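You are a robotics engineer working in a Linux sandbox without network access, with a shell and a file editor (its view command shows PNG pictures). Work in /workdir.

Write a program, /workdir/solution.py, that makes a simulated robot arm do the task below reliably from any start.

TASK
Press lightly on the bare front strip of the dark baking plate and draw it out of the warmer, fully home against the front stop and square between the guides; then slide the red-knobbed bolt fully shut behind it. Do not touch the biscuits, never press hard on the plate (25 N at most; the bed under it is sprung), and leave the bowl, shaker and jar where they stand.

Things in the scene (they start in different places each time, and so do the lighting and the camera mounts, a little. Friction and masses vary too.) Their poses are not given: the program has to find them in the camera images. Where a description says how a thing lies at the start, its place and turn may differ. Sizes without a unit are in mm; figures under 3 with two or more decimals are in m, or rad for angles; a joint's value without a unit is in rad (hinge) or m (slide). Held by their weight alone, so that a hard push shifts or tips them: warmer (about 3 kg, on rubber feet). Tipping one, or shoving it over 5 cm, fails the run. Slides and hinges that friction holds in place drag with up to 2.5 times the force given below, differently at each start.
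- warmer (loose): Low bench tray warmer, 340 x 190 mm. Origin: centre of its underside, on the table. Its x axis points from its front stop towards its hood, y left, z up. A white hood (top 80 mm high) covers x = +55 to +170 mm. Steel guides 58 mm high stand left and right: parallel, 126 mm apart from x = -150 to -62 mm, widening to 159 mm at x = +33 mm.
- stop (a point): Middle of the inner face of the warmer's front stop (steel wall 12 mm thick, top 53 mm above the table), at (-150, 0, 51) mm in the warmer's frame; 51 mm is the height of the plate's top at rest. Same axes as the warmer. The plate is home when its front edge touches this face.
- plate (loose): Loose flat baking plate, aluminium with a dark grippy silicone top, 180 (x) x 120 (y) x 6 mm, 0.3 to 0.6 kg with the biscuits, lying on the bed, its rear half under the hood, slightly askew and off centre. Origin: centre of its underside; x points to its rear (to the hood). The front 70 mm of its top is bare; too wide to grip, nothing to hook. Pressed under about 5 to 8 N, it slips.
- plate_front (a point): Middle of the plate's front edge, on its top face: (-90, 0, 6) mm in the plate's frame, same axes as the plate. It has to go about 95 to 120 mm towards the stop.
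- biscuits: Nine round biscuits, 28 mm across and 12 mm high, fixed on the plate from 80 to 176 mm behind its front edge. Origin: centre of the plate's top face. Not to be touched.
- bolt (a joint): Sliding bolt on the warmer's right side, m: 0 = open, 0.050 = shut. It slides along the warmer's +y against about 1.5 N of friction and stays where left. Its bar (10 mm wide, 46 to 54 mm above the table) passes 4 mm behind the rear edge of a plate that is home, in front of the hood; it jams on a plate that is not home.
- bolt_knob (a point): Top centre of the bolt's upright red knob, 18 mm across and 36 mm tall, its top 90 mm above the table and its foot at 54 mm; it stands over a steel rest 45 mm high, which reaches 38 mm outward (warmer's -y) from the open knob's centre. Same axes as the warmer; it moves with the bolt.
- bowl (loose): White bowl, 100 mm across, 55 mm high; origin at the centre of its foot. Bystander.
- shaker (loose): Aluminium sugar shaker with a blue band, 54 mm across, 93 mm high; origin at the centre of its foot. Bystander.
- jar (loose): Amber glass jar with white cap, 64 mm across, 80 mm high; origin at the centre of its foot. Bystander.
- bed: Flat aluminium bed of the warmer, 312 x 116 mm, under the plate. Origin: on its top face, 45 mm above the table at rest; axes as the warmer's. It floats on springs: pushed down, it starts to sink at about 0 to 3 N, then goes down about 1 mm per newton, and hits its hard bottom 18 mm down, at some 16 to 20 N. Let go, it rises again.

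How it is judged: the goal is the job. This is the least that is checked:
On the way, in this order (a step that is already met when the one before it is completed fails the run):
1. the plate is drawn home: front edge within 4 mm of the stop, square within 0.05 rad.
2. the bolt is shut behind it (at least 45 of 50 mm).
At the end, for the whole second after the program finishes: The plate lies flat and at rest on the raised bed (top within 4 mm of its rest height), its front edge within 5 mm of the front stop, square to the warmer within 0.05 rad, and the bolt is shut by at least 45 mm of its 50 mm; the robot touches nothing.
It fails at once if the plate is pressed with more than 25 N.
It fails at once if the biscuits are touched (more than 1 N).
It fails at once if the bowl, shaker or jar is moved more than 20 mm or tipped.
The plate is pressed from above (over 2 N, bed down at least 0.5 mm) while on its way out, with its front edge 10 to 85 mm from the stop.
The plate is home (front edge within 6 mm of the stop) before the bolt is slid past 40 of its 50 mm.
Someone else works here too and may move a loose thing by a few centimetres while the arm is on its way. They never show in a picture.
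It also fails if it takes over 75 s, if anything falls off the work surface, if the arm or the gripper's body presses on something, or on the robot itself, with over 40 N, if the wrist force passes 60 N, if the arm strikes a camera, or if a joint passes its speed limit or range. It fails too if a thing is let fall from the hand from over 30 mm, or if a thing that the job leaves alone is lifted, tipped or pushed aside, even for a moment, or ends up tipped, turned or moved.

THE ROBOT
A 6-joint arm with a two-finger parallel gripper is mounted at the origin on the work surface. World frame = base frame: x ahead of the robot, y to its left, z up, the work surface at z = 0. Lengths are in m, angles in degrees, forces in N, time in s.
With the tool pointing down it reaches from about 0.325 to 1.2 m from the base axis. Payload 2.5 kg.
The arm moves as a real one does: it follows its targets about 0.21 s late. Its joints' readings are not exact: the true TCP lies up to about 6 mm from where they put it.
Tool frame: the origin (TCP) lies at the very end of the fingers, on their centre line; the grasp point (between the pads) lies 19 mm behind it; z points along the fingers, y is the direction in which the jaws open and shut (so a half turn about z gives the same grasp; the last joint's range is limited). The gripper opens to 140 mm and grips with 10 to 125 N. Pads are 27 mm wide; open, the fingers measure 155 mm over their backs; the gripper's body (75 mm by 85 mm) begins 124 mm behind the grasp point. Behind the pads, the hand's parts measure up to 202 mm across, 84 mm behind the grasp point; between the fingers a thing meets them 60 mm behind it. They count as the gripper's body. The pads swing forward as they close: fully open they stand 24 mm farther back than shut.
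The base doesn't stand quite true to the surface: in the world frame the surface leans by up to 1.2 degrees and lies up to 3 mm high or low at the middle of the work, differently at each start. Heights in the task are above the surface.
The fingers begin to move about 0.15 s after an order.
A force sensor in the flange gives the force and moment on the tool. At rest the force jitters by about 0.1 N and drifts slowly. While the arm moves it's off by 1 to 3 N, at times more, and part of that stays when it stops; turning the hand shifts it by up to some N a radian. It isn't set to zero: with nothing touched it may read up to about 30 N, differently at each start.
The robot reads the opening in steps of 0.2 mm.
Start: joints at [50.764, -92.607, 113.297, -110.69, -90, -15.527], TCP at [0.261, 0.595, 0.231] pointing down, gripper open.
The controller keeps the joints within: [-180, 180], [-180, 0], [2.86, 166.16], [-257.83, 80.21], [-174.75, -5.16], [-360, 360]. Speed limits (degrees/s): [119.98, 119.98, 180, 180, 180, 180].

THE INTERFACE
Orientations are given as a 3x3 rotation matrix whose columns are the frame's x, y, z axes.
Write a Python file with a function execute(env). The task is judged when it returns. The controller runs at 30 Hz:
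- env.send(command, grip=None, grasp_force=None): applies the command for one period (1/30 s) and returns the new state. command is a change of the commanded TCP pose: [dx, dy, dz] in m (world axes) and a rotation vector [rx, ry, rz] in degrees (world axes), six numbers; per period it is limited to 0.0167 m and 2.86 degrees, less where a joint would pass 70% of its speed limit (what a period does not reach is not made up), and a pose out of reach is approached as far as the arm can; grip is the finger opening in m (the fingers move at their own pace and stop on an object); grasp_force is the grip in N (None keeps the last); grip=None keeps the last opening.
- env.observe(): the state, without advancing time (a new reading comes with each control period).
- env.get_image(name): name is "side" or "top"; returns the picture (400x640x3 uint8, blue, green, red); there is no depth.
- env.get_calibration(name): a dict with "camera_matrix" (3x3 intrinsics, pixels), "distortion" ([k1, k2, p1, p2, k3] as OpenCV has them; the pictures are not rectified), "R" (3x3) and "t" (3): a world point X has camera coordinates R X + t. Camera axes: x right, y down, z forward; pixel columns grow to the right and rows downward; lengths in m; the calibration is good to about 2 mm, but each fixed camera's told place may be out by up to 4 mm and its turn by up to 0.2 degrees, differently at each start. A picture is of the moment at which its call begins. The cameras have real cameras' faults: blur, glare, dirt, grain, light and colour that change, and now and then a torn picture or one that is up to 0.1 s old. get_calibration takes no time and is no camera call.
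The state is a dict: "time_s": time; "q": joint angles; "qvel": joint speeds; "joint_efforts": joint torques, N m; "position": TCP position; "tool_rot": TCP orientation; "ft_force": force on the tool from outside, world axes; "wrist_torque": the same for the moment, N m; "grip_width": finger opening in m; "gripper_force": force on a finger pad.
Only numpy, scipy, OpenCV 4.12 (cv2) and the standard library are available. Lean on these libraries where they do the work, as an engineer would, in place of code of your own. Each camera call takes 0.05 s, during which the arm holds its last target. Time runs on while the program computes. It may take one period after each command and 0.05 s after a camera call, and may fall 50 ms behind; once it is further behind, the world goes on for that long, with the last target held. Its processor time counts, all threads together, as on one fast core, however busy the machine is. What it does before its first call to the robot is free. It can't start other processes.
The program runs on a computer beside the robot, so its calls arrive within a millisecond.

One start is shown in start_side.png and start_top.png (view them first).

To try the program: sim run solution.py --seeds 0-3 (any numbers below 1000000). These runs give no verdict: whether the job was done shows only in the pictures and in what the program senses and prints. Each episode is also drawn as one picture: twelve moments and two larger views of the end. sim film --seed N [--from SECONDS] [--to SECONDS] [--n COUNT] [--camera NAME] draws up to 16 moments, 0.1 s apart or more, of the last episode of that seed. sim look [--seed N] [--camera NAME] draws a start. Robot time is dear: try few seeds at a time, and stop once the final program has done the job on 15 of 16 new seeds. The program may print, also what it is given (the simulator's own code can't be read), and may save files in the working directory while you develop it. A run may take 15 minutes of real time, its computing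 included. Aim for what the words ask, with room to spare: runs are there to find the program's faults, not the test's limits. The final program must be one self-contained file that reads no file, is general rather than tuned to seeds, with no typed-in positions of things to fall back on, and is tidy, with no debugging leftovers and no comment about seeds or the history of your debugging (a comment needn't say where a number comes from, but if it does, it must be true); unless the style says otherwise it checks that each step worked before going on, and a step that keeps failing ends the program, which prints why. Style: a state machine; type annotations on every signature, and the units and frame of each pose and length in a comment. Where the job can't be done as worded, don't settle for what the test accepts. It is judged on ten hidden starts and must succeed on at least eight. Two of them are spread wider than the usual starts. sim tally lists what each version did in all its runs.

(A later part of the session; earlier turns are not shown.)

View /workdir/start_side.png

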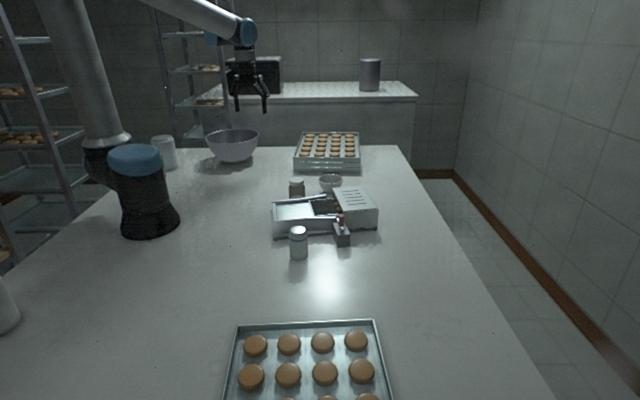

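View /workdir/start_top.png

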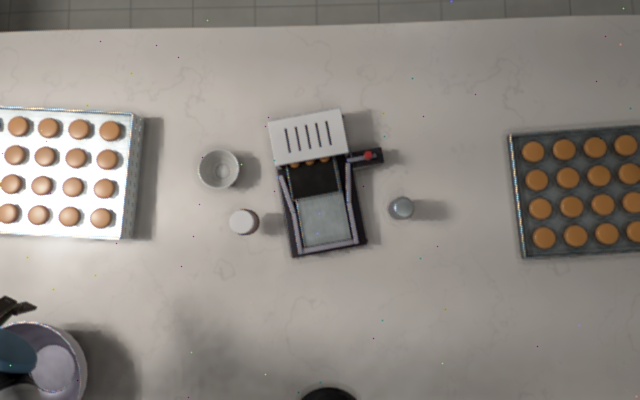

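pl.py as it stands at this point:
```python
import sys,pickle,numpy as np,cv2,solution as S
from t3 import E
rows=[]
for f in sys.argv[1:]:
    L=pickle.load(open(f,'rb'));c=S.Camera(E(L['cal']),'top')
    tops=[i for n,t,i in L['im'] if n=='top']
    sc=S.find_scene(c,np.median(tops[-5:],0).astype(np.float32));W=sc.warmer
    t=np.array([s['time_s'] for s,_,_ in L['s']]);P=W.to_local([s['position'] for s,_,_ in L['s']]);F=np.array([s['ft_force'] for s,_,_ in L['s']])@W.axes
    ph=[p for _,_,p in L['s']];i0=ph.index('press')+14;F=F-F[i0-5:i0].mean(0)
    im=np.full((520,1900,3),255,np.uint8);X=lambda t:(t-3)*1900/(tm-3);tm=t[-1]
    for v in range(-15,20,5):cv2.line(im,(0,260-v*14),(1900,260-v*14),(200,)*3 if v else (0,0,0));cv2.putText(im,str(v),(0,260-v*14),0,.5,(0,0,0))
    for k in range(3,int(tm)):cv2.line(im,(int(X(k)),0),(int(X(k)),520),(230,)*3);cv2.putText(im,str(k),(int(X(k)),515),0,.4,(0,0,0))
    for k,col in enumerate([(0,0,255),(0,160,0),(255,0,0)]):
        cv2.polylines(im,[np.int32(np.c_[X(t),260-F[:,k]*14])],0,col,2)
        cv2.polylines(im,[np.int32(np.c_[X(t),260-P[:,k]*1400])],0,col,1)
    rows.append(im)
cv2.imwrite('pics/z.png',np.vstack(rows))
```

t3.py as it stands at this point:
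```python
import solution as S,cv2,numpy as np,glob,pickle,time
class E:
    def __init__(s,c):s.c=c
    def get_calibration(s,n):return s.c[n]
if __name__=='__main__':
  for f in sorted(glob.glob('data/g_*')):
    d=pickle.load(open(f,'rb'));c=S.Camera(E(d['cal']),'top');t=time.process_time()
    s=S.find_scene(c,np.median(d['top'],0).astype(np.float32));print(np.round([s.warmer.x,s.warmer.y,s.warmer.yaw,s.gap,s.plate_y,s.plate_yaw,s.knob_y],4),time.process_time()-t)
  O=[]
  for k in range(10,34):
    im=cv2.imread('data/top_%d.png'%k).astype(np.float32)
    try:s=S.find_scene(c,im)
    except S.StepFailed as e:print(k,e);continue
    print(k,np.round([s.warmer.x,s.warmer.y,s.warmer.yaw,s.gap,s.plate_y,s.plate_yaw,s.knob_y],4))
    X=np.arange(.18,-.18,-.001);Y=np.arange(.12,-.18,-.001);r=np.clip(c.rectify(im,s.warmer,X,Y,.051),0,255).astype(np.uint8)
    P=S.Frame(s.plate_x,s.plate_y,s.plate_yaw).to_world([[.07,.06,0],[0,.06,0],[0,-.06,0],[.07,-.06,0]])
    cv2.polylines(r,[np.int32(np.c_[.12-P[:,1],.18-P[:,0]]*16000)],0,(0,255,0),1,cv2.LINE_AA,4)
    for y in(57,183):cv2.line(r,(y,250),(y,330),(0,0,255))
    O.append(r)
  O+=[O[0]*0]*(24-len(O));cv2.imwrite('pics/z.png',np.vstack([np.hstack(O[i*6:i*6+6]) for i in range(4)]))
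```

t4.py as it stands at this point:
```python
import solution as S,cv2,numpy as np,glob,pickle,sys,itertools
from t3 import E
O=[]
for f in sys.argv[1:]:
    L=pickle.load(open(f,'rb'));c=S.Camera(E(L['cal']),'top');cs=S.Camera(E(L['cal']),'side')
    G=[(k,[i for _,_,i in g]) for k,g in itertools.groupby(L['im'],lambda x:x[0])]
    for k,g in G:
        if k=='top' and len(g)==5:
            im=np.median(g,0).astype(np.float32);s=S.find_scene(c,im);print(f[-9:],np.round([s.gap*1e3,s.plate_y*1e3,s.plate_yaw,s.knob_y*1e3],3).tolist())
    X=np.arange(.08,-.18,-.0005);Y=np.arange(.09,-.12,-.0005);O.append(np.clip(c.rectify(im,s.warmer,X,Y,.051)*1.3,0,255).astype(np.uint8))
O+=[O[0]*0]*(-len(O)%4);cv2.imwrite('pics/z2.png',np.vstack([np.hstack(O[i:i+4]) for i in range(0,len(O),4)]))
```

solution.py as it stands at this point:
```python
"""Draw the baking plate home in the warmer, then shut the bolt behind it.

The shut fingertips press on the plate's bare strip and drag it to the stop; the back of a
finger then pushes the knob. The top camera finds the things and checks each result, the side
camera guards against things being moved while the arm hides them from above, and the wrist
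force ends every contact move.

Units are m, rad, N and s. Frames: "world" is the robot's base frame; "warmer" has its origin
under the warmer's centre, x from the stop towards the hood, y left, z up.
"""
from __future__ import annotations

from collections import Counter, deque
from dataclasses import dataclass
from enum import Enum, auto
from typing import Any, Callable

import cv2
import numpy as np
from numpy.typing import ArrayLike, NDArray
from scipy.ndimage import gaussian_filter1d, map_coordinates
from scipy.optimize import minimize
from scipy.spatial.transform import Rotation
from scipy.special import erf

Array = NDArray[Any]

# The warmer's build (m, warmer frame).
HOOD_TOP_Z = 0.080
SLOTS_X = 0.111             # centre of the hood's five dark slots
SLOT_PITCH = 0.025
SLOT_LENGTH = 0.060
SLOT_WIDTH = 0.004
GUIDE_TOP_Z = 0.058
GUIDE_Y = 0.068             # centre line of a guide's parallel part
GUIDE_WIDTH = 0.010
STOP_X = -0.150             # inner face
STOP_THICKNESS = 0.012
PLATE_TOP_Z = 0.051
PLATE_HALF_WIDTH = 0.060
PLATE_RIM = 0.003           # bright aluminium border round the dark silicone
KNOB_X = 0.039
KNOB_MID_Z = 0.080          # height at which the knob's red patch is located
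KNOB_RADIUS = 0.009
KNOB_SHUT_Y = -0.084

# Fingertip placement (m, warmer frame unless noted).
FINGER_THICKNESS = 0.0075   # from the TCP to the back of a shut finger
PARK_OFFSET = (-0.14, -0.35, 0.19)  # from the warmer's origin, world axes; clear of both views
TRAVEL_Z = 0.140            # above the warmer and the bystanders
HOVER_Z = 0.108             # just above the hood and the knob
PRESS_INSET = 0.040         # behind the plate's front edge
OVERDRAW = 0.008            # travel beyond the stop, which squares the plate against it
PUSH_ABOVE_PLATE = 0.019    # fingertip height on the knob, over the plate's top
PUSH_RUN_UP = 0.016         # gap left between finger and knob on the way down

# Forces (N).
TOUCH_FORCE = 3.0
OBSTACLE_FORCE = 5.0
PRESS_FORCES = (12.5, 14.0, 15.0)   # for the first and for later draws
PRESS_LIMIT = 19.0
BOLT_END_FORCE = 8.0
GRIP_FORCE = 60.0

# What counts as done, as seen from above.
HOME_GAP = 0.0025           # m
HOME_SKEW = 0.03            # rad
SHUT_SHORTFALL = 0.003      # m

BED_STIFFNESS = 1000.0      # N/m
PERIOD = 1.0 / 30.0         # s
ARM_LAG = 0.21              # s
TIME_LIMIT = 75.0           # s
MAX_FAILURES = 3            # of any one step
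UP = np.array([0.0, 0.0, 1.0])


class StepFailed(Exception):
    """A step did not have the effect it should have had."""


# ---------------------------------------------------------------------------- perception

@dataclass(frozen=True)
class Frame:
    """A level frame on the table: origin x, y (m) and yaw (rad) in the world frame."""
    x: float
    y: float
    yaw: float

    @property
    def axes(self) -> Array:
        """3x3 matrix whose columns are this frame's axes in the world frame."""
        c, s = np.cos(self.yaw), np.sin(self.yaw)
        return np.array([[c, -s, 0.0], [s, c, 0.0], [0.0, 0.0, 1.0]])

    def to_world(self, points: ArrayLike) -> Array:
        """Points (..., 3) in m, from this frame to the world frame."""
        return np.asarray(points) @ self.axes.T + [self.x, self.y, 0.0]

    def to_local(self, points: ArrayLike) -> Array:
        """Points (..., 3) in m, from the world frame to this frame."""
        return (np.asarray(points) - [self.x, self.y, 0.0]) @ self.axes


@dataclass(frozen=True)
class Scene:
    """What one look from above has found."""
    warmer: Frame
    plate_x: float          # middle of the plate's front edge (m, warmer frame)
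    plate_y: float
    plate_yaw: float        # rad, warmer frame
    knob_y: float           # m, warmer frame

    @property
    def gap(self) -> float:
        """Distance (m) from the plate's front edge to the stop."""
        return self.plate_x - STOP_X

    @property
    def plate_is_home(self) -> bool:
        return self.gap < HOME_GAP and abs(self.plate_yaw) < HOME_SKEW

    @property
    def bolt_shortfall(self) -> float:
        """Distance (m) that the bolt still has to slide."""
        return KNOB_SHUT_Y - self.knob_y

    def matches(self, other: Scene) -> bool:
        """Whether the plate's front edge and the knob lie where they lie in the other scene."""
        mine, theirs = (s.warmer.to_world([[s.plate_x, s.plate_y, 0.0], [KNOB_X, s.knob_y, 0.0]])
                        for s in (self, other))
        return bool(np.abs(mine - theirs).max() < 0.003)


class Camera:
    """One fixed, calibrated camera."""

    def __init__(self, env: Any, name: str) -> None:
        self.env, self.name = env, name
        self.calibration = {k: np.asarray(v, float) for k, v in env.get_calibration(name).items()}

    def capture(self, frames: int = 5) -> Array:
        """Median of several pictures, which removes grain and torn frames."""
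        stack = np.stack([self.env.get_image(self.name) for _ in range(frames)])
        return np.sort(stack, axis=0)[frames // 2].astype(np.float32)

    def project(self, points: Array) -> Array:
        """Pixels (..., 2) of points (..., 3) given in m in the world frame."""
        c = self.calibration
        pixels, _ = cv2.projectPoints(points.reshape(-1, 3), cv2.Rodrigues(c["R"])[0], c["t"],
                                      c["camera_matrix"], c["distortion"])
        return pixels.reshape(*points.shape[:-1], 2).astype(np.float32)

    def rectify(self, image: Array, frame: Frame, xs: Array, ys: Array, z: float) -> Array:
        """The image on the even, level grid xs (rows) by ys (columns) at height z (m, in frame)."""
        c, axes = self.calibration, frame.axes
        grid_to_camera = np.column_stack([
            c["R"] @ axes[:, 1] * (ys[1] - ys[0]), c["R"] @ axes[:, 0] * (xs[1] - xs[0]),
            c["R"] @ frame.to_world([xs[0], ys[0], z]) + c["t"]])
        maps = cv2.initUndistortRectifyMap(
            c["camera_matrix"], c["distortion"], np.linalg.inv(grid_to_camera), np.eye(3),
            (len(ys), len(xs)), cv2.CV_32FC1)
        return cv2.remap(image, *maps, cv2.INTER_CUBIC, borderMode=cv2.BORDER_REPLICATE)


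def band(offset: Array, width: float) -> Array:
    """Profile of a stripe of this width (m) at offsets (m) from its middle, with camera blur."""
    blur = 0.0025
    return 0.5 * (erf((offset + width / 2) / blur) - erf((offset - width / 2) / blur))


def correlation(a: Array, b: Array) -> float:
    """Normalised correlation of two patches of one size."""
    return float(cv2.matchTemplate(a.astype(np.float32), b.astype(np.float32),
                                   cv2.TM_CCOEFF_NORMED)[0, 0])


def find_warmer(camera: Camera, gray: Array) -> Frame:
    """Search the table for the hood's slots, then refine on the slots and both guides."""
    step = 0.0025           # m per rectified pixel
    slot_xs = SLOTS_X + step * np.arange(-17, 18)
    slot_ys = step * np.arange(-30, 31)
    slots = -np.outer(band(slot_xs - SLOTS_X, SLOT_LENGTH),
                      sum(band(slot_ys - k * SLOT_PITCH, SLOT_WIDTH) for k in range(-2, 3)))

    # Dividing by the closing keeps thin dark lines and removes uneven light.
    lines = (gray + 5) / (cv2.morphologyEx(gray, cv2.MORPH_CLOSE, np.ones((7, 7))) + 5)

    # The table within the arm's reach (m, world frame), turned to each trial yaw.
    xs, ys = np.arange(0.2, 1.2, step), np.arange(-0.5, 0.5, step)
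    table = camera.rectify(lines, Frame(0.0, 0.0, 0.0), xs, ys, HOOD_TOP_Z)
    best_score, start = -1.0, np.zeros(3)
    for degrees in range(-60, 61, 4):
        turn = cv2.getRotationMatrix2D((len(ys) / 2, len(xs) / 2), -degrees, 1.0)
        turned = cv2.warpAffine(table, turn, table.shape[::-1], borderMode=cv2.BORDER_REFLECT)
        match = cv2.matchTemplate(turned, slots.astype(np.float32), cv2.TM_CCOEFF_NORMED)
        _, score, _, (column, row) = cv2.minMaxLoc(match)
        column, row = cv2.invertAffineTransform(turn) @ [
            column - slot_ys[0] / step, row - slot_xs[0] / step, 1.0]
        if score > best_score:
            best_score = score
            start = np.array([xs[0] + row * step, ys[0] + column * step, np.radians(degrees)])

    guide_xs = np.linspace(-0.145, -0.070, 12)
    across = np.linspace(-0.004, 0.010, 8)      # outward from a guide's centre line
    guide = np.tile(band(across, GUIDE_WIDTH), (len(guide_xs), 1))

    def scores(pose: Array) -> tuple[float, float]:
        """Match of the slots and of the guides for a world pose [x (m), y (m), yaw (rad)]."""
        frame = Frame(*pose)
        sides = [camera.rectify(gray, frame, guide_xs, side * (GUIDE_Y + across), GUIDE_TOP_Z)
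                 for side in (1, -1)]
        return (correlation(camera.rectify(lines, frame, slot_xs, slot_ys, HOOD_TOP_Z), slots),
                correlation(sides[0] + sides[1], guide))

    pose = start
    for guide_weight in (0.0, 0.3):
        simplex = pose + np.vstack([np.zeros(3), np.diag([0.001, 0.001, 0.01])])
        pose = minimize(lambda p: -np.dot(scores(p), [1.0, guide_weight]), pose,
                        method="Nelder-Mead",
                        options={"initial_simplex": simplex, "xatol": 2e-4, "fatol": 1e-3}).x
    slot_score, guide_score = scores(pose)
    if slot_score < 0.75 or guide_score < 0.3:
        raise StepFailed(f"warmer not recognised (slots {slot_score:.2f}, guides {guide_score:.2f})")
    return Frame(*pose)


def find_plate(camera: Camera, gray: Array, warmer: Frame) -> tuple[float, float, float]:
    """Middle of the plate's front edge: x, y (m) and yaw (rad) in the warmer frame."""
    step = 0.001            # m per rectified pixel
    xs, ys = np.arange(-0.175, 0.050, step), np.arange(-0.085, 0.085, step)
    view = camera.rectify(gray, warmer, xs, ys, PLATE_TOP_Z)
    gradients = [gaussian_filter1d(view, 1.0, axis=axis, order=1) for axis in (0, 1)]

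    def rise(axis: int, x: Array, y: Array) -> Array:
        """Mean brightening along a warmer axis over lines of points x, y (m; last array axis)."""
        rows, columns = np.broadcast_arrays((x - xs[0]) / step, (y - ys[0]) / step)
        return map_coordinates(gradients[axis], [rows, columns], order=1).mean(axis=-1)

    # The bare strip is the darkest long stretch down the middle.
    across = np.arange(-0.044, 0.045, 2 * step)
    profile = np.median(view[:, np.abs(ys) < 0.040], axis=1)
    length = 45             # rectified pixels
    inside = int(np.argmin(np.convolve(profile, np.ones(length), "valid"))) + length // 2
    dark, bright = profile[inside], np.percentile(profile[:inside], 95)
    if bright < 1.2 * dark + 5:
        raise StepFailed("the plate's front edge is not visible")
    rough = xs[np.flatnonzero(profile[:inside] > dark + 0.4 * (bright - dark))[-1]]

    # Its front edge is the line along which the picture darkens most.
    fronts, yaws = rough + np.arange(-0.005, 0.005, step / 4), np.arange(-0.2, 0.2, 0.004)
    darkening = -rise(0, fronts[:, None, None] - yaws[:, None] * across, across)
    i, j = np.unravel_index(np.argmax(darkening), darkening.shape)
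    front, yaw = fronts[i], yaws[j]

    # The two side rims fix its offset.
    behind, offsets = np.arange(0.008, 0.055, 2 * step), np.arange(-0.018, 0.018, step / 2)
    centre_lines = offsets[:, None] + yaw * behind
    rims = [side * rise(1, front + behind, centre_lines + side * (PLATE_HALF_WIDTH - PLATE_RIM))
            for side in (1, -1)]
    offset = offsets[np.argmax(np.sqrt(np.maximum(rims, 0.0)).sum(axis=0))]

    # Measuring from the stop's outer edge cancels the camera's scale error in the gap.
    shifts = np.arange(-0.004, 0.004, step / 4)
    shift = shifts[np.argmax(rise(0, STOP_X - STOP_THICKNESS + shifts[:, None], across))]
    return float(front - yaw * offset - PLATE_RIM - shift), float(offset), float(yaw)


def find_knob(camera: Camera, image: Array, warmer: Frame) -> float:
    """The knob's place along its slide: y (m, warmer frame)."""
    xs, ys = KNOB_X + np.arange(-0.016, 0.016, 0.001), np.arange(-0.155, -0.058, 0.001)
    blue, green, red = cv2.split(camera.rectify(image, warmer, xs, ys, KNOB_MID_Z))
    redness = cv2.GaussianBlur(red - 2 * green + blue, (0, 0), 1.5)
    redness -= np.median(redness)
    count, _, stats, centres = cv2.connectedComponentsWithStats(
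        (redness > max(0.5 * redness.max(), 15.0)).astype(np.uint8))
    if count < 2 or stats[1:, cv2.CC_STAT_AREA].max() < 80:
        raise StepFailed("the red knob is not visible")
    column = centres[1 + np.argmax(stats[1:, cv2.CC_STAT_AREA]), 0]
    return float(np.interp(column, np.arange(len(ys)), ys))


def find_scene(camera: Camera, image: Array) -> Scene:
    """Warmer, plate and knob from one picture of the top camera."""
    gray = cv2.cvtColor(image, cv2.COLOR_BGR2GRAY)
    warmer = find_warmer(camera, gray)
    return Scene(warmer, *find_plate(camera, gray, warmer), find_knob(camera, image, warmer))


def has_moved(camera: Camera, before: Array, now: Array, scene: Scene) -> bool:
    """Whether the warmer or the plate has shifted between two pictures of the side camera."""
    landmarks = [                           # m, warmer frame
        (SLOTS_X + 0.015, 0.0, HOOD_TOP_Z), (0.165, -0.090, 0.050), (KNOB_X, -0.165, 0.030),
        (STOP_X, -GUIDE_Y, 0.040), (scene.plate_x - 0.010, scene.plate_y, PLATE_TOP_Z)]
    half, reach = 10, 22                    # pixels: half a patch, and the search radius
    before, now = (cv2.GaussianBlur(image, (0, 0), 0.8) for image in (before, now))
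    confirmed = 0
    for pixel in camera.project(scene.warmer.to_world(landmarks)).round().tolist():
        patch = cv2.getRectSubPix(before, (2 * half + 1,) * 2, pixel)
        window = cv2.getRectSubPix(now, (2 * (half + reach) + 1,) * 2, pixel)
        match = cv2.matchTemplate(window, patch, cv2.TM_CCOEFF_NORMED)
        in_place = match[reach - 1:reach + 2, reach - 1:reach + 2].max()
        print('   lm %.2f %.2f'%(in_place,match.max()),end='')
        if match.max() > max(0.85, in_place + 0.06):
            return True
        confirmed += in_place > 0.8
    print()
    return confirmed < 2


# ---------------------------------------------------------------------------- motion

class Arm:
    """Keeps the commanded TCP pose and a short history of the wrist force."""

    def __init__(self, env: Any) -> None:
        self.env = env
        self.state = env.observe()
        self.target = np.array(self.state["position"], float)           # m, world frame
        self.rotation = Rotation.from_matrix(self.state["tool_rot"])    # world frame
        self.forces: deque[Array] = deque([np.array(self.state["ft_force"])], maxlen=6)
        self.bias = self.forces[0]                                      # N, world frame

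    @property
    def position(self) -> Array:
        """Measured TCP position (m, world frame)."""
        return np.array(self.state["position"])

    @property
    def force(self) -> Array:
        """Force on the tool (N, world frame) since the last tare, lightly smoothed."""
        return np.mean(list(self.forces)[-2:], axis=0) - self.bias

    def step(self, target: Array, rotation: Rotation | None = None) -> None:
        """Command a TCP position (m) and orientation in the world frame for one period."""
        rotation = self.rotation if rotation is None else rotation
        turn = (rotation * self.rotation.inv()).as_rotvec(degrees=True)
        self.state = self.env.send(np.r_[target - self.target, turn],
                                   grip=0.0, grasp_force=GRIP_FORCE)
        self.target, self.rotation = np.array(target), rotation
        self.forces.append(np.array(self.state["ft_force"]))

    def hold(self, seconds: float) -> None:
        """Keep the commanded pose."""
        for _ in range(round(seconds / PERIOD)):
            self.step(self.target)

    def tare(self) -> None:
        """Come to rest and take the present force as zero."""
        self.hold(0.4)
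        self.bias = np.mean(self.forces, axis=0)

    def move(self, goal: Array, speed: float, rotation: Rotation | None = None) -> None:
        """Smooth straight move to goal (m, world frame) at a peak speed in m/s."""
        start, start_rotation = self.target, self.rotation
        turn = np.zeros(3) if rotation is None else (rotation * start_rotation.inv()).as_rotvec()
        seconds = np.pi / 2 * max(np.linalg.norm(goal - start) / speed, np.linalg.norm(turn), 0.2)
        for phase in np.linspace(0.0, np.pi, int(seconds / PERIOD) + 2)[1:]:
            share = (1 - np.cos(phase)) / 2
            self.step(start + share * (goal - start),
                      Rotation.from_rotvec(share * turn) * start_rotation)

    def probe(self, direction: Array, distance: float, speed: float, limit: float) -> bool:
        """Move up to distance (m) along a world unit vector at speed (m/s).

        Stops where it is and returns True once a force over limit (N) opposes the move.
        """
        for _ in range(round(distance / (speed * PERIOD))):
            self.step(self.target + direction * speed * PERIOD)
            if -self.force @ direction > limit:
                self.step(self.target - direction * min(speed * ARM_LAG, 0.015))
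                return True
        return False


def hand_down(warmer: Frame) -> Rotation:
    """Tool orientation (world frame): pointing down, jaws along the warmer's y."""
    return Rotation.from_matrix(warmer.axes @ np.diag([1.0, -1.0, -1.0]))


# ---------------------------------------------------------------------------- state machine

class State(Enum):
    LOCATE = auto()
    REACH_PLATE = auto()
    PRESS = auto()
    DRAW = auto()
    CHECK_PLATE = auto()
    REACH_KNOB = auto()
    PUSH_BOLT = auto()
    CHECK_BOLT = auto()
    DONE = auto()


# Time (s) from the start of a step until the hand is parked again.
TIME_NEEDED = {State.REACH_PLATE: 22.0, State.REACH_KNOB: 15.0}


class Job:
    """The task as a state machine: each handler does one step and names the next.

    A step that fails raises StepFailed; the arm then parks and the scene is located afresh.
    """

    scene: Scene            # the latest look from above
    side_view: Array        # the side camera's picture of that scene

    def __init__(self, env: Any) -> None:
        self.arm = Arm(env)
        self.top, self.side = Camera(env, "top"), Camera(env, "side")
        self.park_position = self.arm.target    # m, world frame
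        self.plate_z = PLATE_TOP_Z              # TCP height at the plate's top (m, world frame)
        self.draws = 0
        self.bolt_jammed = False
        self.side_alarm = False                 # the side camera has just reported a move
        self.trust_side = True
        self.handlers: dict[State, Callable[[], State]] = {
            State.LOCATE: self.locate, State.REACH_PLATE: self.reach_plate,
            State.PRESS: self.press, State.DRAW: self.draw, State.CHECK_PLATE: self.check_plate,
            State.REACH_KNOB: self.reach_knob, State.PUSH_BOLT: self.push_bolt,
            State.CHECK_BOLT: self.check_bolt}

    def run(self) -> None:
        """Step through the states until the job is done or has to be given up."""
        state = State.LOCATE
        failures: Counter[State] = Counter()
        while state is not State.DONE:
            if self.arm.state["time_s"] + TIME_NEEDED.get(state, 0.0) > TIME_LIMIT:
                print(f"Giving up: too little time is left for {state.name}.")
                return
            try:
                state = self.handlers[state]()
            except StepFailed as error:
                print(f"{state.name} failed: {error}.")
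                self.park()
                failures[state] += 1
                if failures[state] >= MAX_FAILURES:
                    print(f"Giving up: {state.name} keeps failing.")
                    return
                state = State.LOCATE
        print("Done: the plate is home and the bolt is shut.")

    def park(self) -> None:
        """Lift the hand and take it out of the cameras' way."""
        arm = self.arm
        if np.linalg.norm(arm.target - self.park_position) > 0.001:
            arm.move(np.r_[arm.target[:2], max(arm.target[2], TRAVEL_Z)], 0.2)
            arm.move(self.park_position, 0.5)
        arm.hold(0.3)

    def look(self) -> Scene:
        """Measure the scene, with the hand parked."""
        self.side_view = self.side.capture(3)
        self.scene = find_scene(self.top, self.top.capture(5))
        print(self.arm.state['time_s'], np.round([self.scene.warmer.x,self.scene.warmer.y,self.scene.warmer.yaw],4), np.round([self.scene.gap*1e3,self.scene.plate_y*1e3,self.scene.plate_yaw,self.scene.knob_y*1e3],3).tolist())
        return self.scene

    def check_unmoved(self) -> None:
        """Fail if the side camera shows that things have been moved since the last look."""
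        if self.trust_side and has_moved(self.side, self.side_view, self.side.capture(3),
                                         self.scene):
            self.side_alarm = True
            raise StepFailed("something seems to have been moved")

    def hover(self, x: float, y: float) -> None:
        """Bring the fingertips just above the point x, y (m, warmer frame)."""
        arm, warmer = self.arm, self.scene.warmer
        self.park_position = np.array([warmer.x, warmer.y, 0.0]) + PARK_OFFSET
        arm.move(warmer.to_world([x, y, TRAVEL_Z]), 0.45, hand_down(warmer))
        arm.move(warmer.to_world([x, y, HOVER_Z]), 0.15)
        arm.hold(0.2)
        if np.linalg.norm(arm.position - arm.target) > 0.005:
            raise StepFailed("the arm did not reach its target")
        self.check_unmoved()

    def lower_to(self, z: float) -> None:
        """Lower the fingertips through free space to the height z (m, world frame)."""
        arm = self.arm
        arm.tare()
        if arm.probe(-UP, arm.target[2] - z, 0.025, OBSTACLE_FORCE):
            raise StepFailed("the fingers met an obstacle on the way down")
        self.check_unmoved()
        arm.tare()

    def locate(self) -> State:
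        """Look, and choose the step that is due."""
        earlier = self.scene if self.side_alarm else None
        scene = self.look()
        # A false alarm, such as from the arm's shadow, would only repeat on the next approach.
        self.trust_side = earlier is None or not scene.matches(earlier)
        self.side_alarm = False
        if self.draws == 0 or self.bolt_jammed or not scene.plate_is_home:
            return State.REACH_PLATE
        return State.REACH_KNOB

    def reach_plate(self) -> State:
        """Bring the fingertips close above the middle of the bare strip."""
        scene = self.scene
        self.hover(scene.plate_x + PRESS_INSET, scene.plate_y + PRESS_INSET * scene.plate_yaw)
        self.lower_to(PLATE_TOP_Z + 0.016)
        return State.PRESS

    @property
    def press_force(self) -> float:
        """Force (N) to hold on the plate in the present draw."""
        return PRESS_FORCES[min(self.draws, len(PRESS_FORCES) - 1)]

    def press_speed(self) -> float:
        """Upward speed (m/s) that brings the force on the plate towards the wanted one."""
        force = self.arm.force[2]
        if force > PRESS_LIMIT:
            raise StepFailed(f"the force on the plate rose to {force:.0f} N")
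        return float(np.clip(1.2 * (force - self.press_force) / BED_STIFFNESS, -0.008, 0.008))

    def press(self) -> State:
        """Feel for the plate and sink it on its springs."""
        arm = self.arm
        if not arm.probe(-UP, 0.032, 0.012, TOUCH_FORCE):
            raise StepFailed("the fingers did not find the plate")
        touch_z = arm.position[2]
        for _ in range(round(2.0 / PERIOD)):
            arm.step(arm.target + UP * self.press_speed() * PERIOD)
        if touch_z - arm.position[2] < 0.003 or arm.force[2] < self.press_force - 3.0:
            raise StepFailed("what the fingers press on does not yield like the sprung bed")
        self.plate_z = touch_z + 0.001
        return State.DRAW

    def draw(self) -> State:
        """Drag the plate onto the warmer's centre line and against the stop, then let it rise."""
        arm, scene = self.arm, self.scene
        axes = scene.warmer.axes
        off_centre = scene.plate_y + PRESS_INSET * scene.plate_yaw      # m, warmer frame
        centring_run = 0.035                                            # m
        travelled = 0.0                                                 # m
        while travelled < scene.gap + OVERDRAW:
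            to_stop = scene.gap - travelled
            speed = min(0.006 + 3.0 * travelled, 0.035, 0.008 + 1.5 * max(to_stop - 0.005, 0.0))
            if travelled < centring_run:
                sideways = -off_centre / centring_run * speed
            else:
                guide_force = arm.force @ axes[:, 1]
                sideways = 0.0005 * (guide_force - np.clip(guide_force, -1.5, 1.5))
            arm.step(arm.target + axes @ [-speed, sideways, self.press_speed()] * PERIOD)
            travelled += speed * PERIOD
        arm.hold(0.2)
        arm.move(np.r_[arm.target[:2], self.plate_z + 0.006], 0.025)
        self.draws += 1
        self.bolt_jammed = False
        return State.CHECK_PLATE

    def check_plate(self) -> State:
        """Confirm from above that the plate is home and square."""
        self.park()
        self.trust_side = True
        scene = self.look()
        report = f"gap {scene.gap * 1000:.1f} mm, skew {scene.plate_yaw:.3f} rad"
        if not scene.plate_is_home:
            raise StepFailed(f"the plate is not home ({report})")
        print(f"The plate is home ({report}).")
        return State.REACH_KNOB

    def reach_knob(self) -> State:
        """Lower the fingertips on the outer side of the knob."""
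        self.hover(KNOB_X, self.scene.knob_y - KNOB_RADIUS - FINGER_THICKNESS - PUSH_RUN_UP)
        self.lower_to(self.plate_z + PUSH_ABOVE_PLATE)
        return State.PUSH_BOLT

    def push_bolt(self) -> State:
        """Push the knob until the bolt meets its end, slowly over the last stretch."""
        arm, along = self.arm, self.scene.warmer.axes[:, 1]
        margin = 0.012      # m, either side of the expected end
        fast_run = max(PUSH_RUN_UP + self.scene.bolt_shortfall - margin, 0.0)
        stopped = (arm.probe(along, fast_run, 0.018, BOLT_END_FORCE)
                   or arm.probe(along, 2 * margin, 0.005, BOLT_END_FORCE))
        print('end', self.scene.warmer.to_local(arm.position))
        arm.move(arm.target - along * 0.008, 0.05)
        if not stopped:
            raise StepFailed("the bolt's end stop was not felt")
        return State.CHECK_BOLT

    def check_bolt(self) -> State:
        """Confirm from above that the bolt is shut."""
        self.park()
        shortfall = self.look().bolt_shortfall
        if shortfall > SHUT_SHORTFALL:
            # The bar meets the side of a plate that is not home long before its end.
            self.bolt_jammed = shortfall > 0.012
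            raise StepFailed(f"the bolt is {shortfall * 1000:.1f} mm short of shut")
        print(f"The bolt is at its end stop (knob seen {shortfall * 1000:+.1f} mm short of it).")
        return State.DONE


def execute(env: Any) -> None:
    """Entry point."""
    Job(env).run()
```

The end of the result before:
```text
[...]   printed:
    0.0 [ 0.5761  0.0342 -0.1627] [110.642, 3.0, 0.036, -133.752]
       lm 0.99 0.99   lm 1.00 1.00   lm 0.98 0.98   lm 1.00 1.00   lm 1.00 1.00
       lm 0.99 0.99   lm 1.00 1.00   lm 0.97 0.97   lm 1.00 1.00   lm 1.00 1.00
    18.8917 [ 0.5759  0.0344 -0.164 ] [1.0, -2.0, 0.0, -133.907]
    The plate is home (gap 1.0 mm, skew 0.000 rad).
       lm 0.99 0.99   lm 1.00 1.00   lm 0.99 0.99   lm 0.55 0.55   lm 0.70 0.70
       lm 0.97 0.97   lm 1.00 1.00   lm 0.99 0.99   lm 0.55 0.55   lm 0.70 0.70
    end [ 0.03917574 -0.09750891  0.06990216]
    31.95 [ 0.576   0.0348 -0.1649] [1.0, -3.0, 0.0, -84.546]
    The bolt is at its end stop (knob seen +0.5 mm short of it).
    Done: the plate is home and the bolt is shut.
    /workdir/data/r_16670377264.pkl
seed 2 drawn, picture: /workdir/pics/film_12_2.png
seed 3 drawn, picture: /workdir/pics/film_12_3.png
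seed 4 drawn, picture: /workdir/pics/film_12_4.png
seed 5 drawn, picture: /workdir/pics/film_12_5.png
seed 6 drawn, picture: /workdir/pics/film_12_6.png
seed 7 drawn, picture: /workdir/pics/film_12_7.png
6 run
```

```bash
cd /workdir; sed -i "s/if k=='top' and len(g)==5/if k=='top' and len(g)>=5/" t4.py; python3 t4.py data/r_* old/r_* >/dev/null; python3 pl.py $(ls data/r_* | head -3); cat > t5.py <<'E'
import solution as S,cv2,numpy as np,glob,pickle
from t3 import E
d=pickle.load(open(sorted(glob.glob('data/g_*'))[-1],'rb'));c=S.Camera(E(d['cal']),'top')
for k in (11,14,17,26):
    im=cv2.imread('data/top_%d.png'%k).astype(np.float32);s=S.find_scene(c,im);g=cv2.cvtColor(im,6)
    P=s.warmer.to_world([s.plate_x,0,0]);f=S.Frame(P[0],P[1],s.warmer.yaw+s.plate_yaw)
    v=c.rectify(g,f,np.arange(.012,.055,.002),np.arange(-.08,.0801,.002),.051).mean(0);print(k,s.plate_y,v[:20].astype(int),v[-20:].astype(int))
E
python3 t5.py
```

View /workdir/pics/z2.png

View /workdir/pics/z.png

```text
11 -0.006999999999999989 [160 203 231 242 239 218 175 131  99  93 124 157 140 110  99 100 102 102
 103 103] [105 105 104 101 103 126 177 218 219 173 111  84  84  86  92 110 141 177
 210 232]
14 0.015500000000000031 [117 125 117 101  85  65  44  27  19  30  61  76  59  42  38  40  40  41
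  41  42] [ 45  45  45  44  43  48  69  91  76  38  14  11  21  46  83 118 139 144
 138 121]
17 -0.006999999999999989 [61 80 94 93 81 63 42 23  9  8 35 72 72 45 27 24 25 25 25 26] [ 29  29  28  26  29  50  88 106  79  38   9   0   4  17  41  69  90  99
 102  98]
26 0.0035000000000000205 [42 64 85 98 97 85 74 52 27 11  5  3  7 27 57 62 39 22 18 19] [ 22  22  22  22  23  22  22  20  23  42  73  78  46  13  11  28  52  77
  98 109]
```

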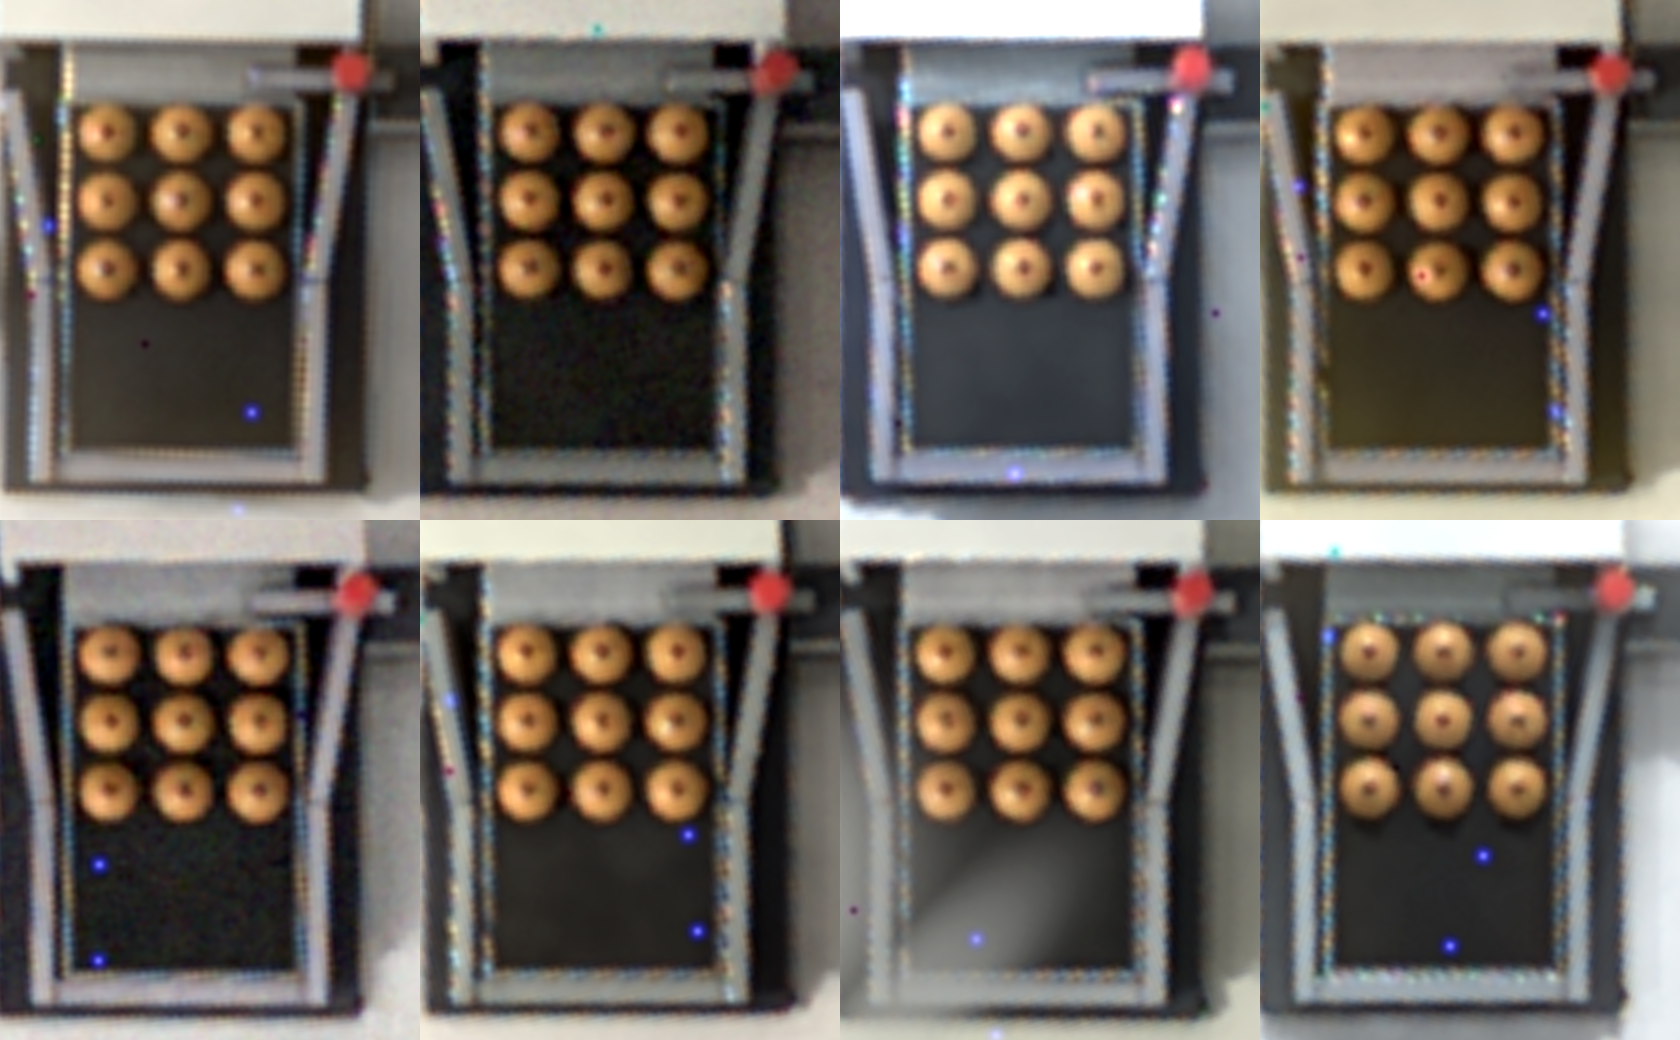

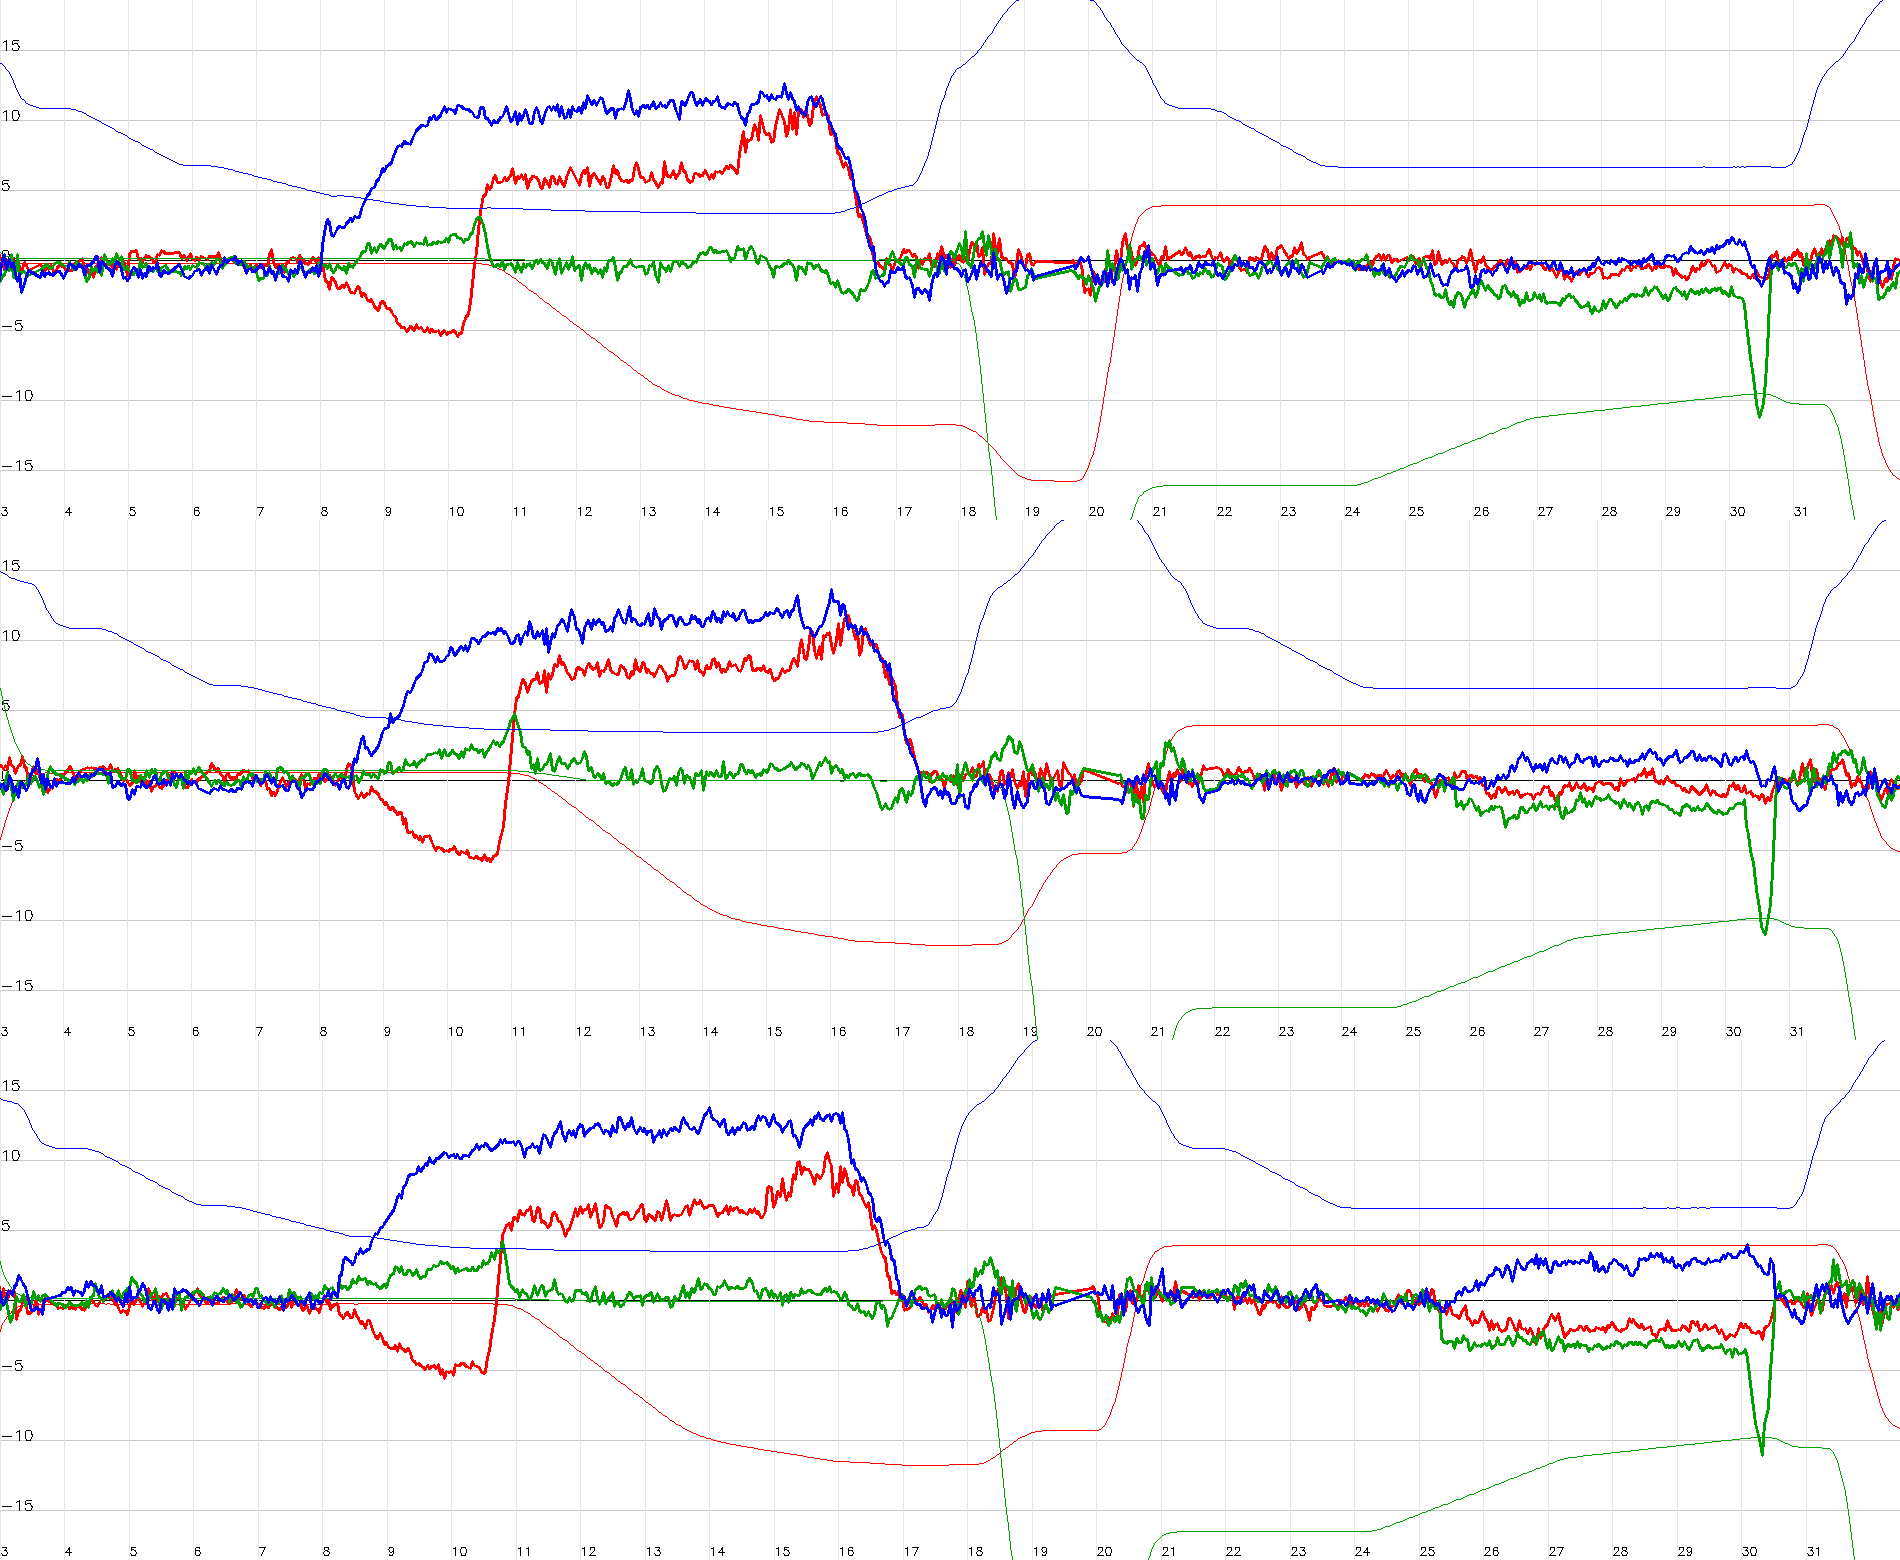

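```bash
cd /workdir; python3 - <<'E'
s=open('solution.py').read()
s=s.replace("PLATE_RIM = 0.003 ","PLATE_RIM = 0.004 ")
a=s.index("    # The bare strip is the darkest");b=s.index("    # Its front edge is the line")
s=s[:a]+'''    # The bare strip begins with a sharp drop in brightness and then stays dark.
    across = np.arange(-0.044, 0.045, 2 * step)
    profile = np.log(np.median(view[:, np.abs(ys) < 0.040], axis=1).clip(0.0) + 15.0)
    short, long = 8, 55     # rectified pixels
    rows = range(2 * short, len(xs) - long)
    drops = [profile[r - short:r].mean() - max(profile[r:r + n].mean() for n in (short, long))
             for r in rows]
    if max(drops) < 0.12:
        raise StepFailed("the plate's front edge is not visible")
    rough = xs[rows[np.argmax(drops)]]

'''+s[b:]
s=s.replace("[rows, columns], order=1)","[rows, columns], order=3)")
s=s.replace("np.argmax(np.sqrt(np.maximum(rims, 0.0)).sum(axis=0))","np.argmax(np.min(rims, axis=0))")
s=s.replace("np.arange(-0.175, 0.050, step)","np.arange(-0.175, 0.060, step)")
s=s.replace('''        print('   lm %.2f %.2f'%(in_place,match.max()),end='')\n''','').replace("    print()\n","")
s=s.replace('''        print('end', self.scene.warmer.to_local(arm.position))\n''','')
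import re
s=re.sub(r"        print\(self.arm.state\['time_s'\].*\n","",s)
s=s.replace('''        self.side_alarm = False
        if self.draws''','''        self.side_alarm = False
        print(f"Warmer at ({scene.warmer.x:.3f}, {scene.warmer.y:.3f}) m, "
              f"turned {scene.warmer.yaw:.2f} rad; {scene}.")
        if self.draws''')
s=s.replace('''    def matches(self''','''    def __str__(self) -> str:
        return (f"plate {self.gap * 1000:.1f} mm from the stop and {self.plate_yaw:.3f} rad askew, "
                f"bolt {self.bolt_shortfall * 1000:.1f} mm from shut")

    def matches(self''')
a=s.index("        report = f");b=s.index("        return State.REACH_KNOB\n\n    def reach_knob")
s=s[:a]+'''        if not scene.plate_is_home:
            raise StepFailed(f"the plate is not home ({scene})")
'''+s[b:]
a=s.index('        """Confirm from above that the bolt');b=s.index("        return State.DONE\n\n\ndef execute")
s=s[:a]+'''        """Confirm from above that the bolt is shut and the plate still home."""
        self.park()
        scene = self.look()
        if scene.bolt_shortfall > SHUT_SHORTFALL:
            # The bar meets the side of a plate that is not home long before its end.
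            self.bolt_jammed = scene.bolt_shortfall > 0.012
            raise StepFailed(f"the bolt is not shut ({scene})")
        if not scene.plate_is_home:
            raise StepFailed(f"the plate is no longer home ({scene})")
'''+s[b:]
s=s.replace('print("Done: the plate is home and the bolt is shut.")','print(f"Done: {self.scene}.")')
open('solution.py','w').write(s)
E
sed -i 's/^import solution as S,cv2,numpy as np,glob,pickle,time/&\nnp.set_printoptions(suppress=True)/' t3.py; python3 t3.py; python3 t4.py data/r_* old/r_* | awk '{printf "%s%s",$0,(NR%3?"   |  ":"\n")}'
python3 - <<'E'
import pickle,glob,numpy as np,cv2
R=[]
for f in sorted(glob.glob('data/r_*')+glob.glob('old/r_*')):
    L=pickle.load(open(f,'rb'));I=[i for n,t,i in L['im'] if n=='top'];R.append(cv2.addWeighted(I[0],.5,I[-3],.5,0)[40:300,130:530])
cv2.imwrite('pics/z2.png',np.vstack([np.hstack(R[:4]),np.hstack(R[4:])]))
E
```

View /workdir/pics/z2.png

```text
[ 0.5745  0.0207  0.2678  0.1093  0.     -0.012  -0.1334] 0.865602583
[ 0.591   0.0257  0.0526  0.1061  0.003  -0.04   -0.1288] 0.9881459269999997
[ 0.607  -0.0699 -0.2893  0.1166  0.005   0.024  -0.134 ] 0.9549901649999999
[ 0.6055 -0.1295 -0.2416  0.1138  0.009  -0.056  -0.1303] 0.9314778160000001
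10 [ 0.5478 -0.0843  0.0995  0.1095  0.007  -0.032  -0.1281]
11 [ 0.5624 -0.0526  0.1943  0.1247 -0.0005 -0.036  -0.1246]
12 [ 0.6335  0.1625 -0.2073  0.111   0.     -0.048  -0.1299]
13 [ 0.5967  0.0964  0.084   0.117  -0.003  -0.016  -0.1317]
14 [ 0.5477 -0.1208  0.2101  0.1118 -0.0005  0.032  -0.1277]
15 [ 0.5775  0.0433 -0.2416  0.113  -0.0015 -0.024  -0.1262]
16 [ 0.5871 -0.0071 -0.0483  0.1145  0.0005  0.032  -0.1303]
17 [ 0.5772 -0.09   -0.1062  0.1175 -0.0005  0.008  -0.126 ]
18 [ 0.5766  0.1101 -0.2308  0.1167  0.002   0.008  -0.1294]
19 [ 0.6101  0.146  -0.2646  0.1087  0.0045  0.008  -0.1325]
20 [ 0.55    0.016  -0.1381  0.1262 -0.0025 -0.016  -0.128 ]
21 [ 0.6036  0.1499  0.0438  0.11    0.0005 -0.044  -0.1297]
22 [ 0.6095 -0.0578  0.0852  0.1098  0.004   0.044  -0.1318]
23 [ 0.5537  0.0873 -0.2444  0.113   0.0075 -0.028  -0.1297]
24 [ 0.5869 -0.0416  0.002   0.122   0.0075 -0.06   -0.1263]
25 [ 0.6118  0.0021 -0.2204  0.1188 -0.001   0.012  -0.1266]
26 [ 0.5456 -0.0677  0.1183  0.116   0.006  -0.04   -0.1253]
27 [ 0.5681 -0.0573 -0.1219  0.1261  0.009  -0.044  -0.1247]
28 [ 0.6119  0.0342 -0.273   0.1151 -0.006   0.052  -0.1288]
29 [ 0.5846  0.1425 -0.1277  0.1074 -0.007  -0.008  -0.1339]
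30 [ 0.5552 -0.1479  0.2683  0.1072 -0.0005 -0.016  -0.1313]
31 [ 0.6002  0.0426  0.0002  0.1131 -0.0045 -0.028  -0.1313]
32 [ 0.6056  0.1018 -0.1093  0.1136  0.0065  0.02   -0.1296]
33 [ 0.6273  0.119  -0.1733  0.1135 -0.003   0.008  -0.1361]
48296.pkl [106.37, 3.0, -0.04, -128.861]   |  48296.pkl [-0.004, -1.0, -0.004, -128.766]   |  48296.pkl [-0.004, -1.0, -0.004, -84.224]
40027.pkl [113.504, 9.0, -0.056, -130.28]   |  40027.pkl [0.988, -1.5, -0.008, -130.326]   |  40027.pkl [1.244, -1.5, -0.004, -83.414]
32422.pkl [106.458, 4.0, -0.052, -132.438]   |  32422.pkl [1.25, -1.0, 0.0, -132.617]   |  32422.pkl [1.0, -1.0, 0.0, -84.106]
48312.pkl [113.06, 1.5, -0.04, -128.767]   |  48312.pkl [0.25, 0.0, 0.0, -128.793]   |  48312.pkl [0.25, 0.0, 0.0, -83.851]
86998.pkl [118.596, 4.0, -0.024, -133.611]   |  86998.pkl [0.75, -1.5, 0.0, -133.33]   |  86998.pkl [0.75, -1.5, 0.0, -84.53]
77264.pkl [109.142, 3.0, 0.036, -133.752]   |  77264.pkl [0.508, -2.0, 0.004, -133.907]   |  77264.pkl [0.51, -2.5, 0.004, -84.546]
00079.pkl [116.38, 5.0, 0.024, -134.088]   |  00079.pkl [1.016, -1.0, 0.016, -133.808]   |  00079.pkl [1.016, -1.0, 0.016, -83.924]
42917.pkl [109.25, 0.0, -0.012, -133.329]   |  42917.pkl [0.0, -1.0, 0.0, -133.249]   |  42917.pkl [0.0, -1.0, 0.0, -84.848]
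```

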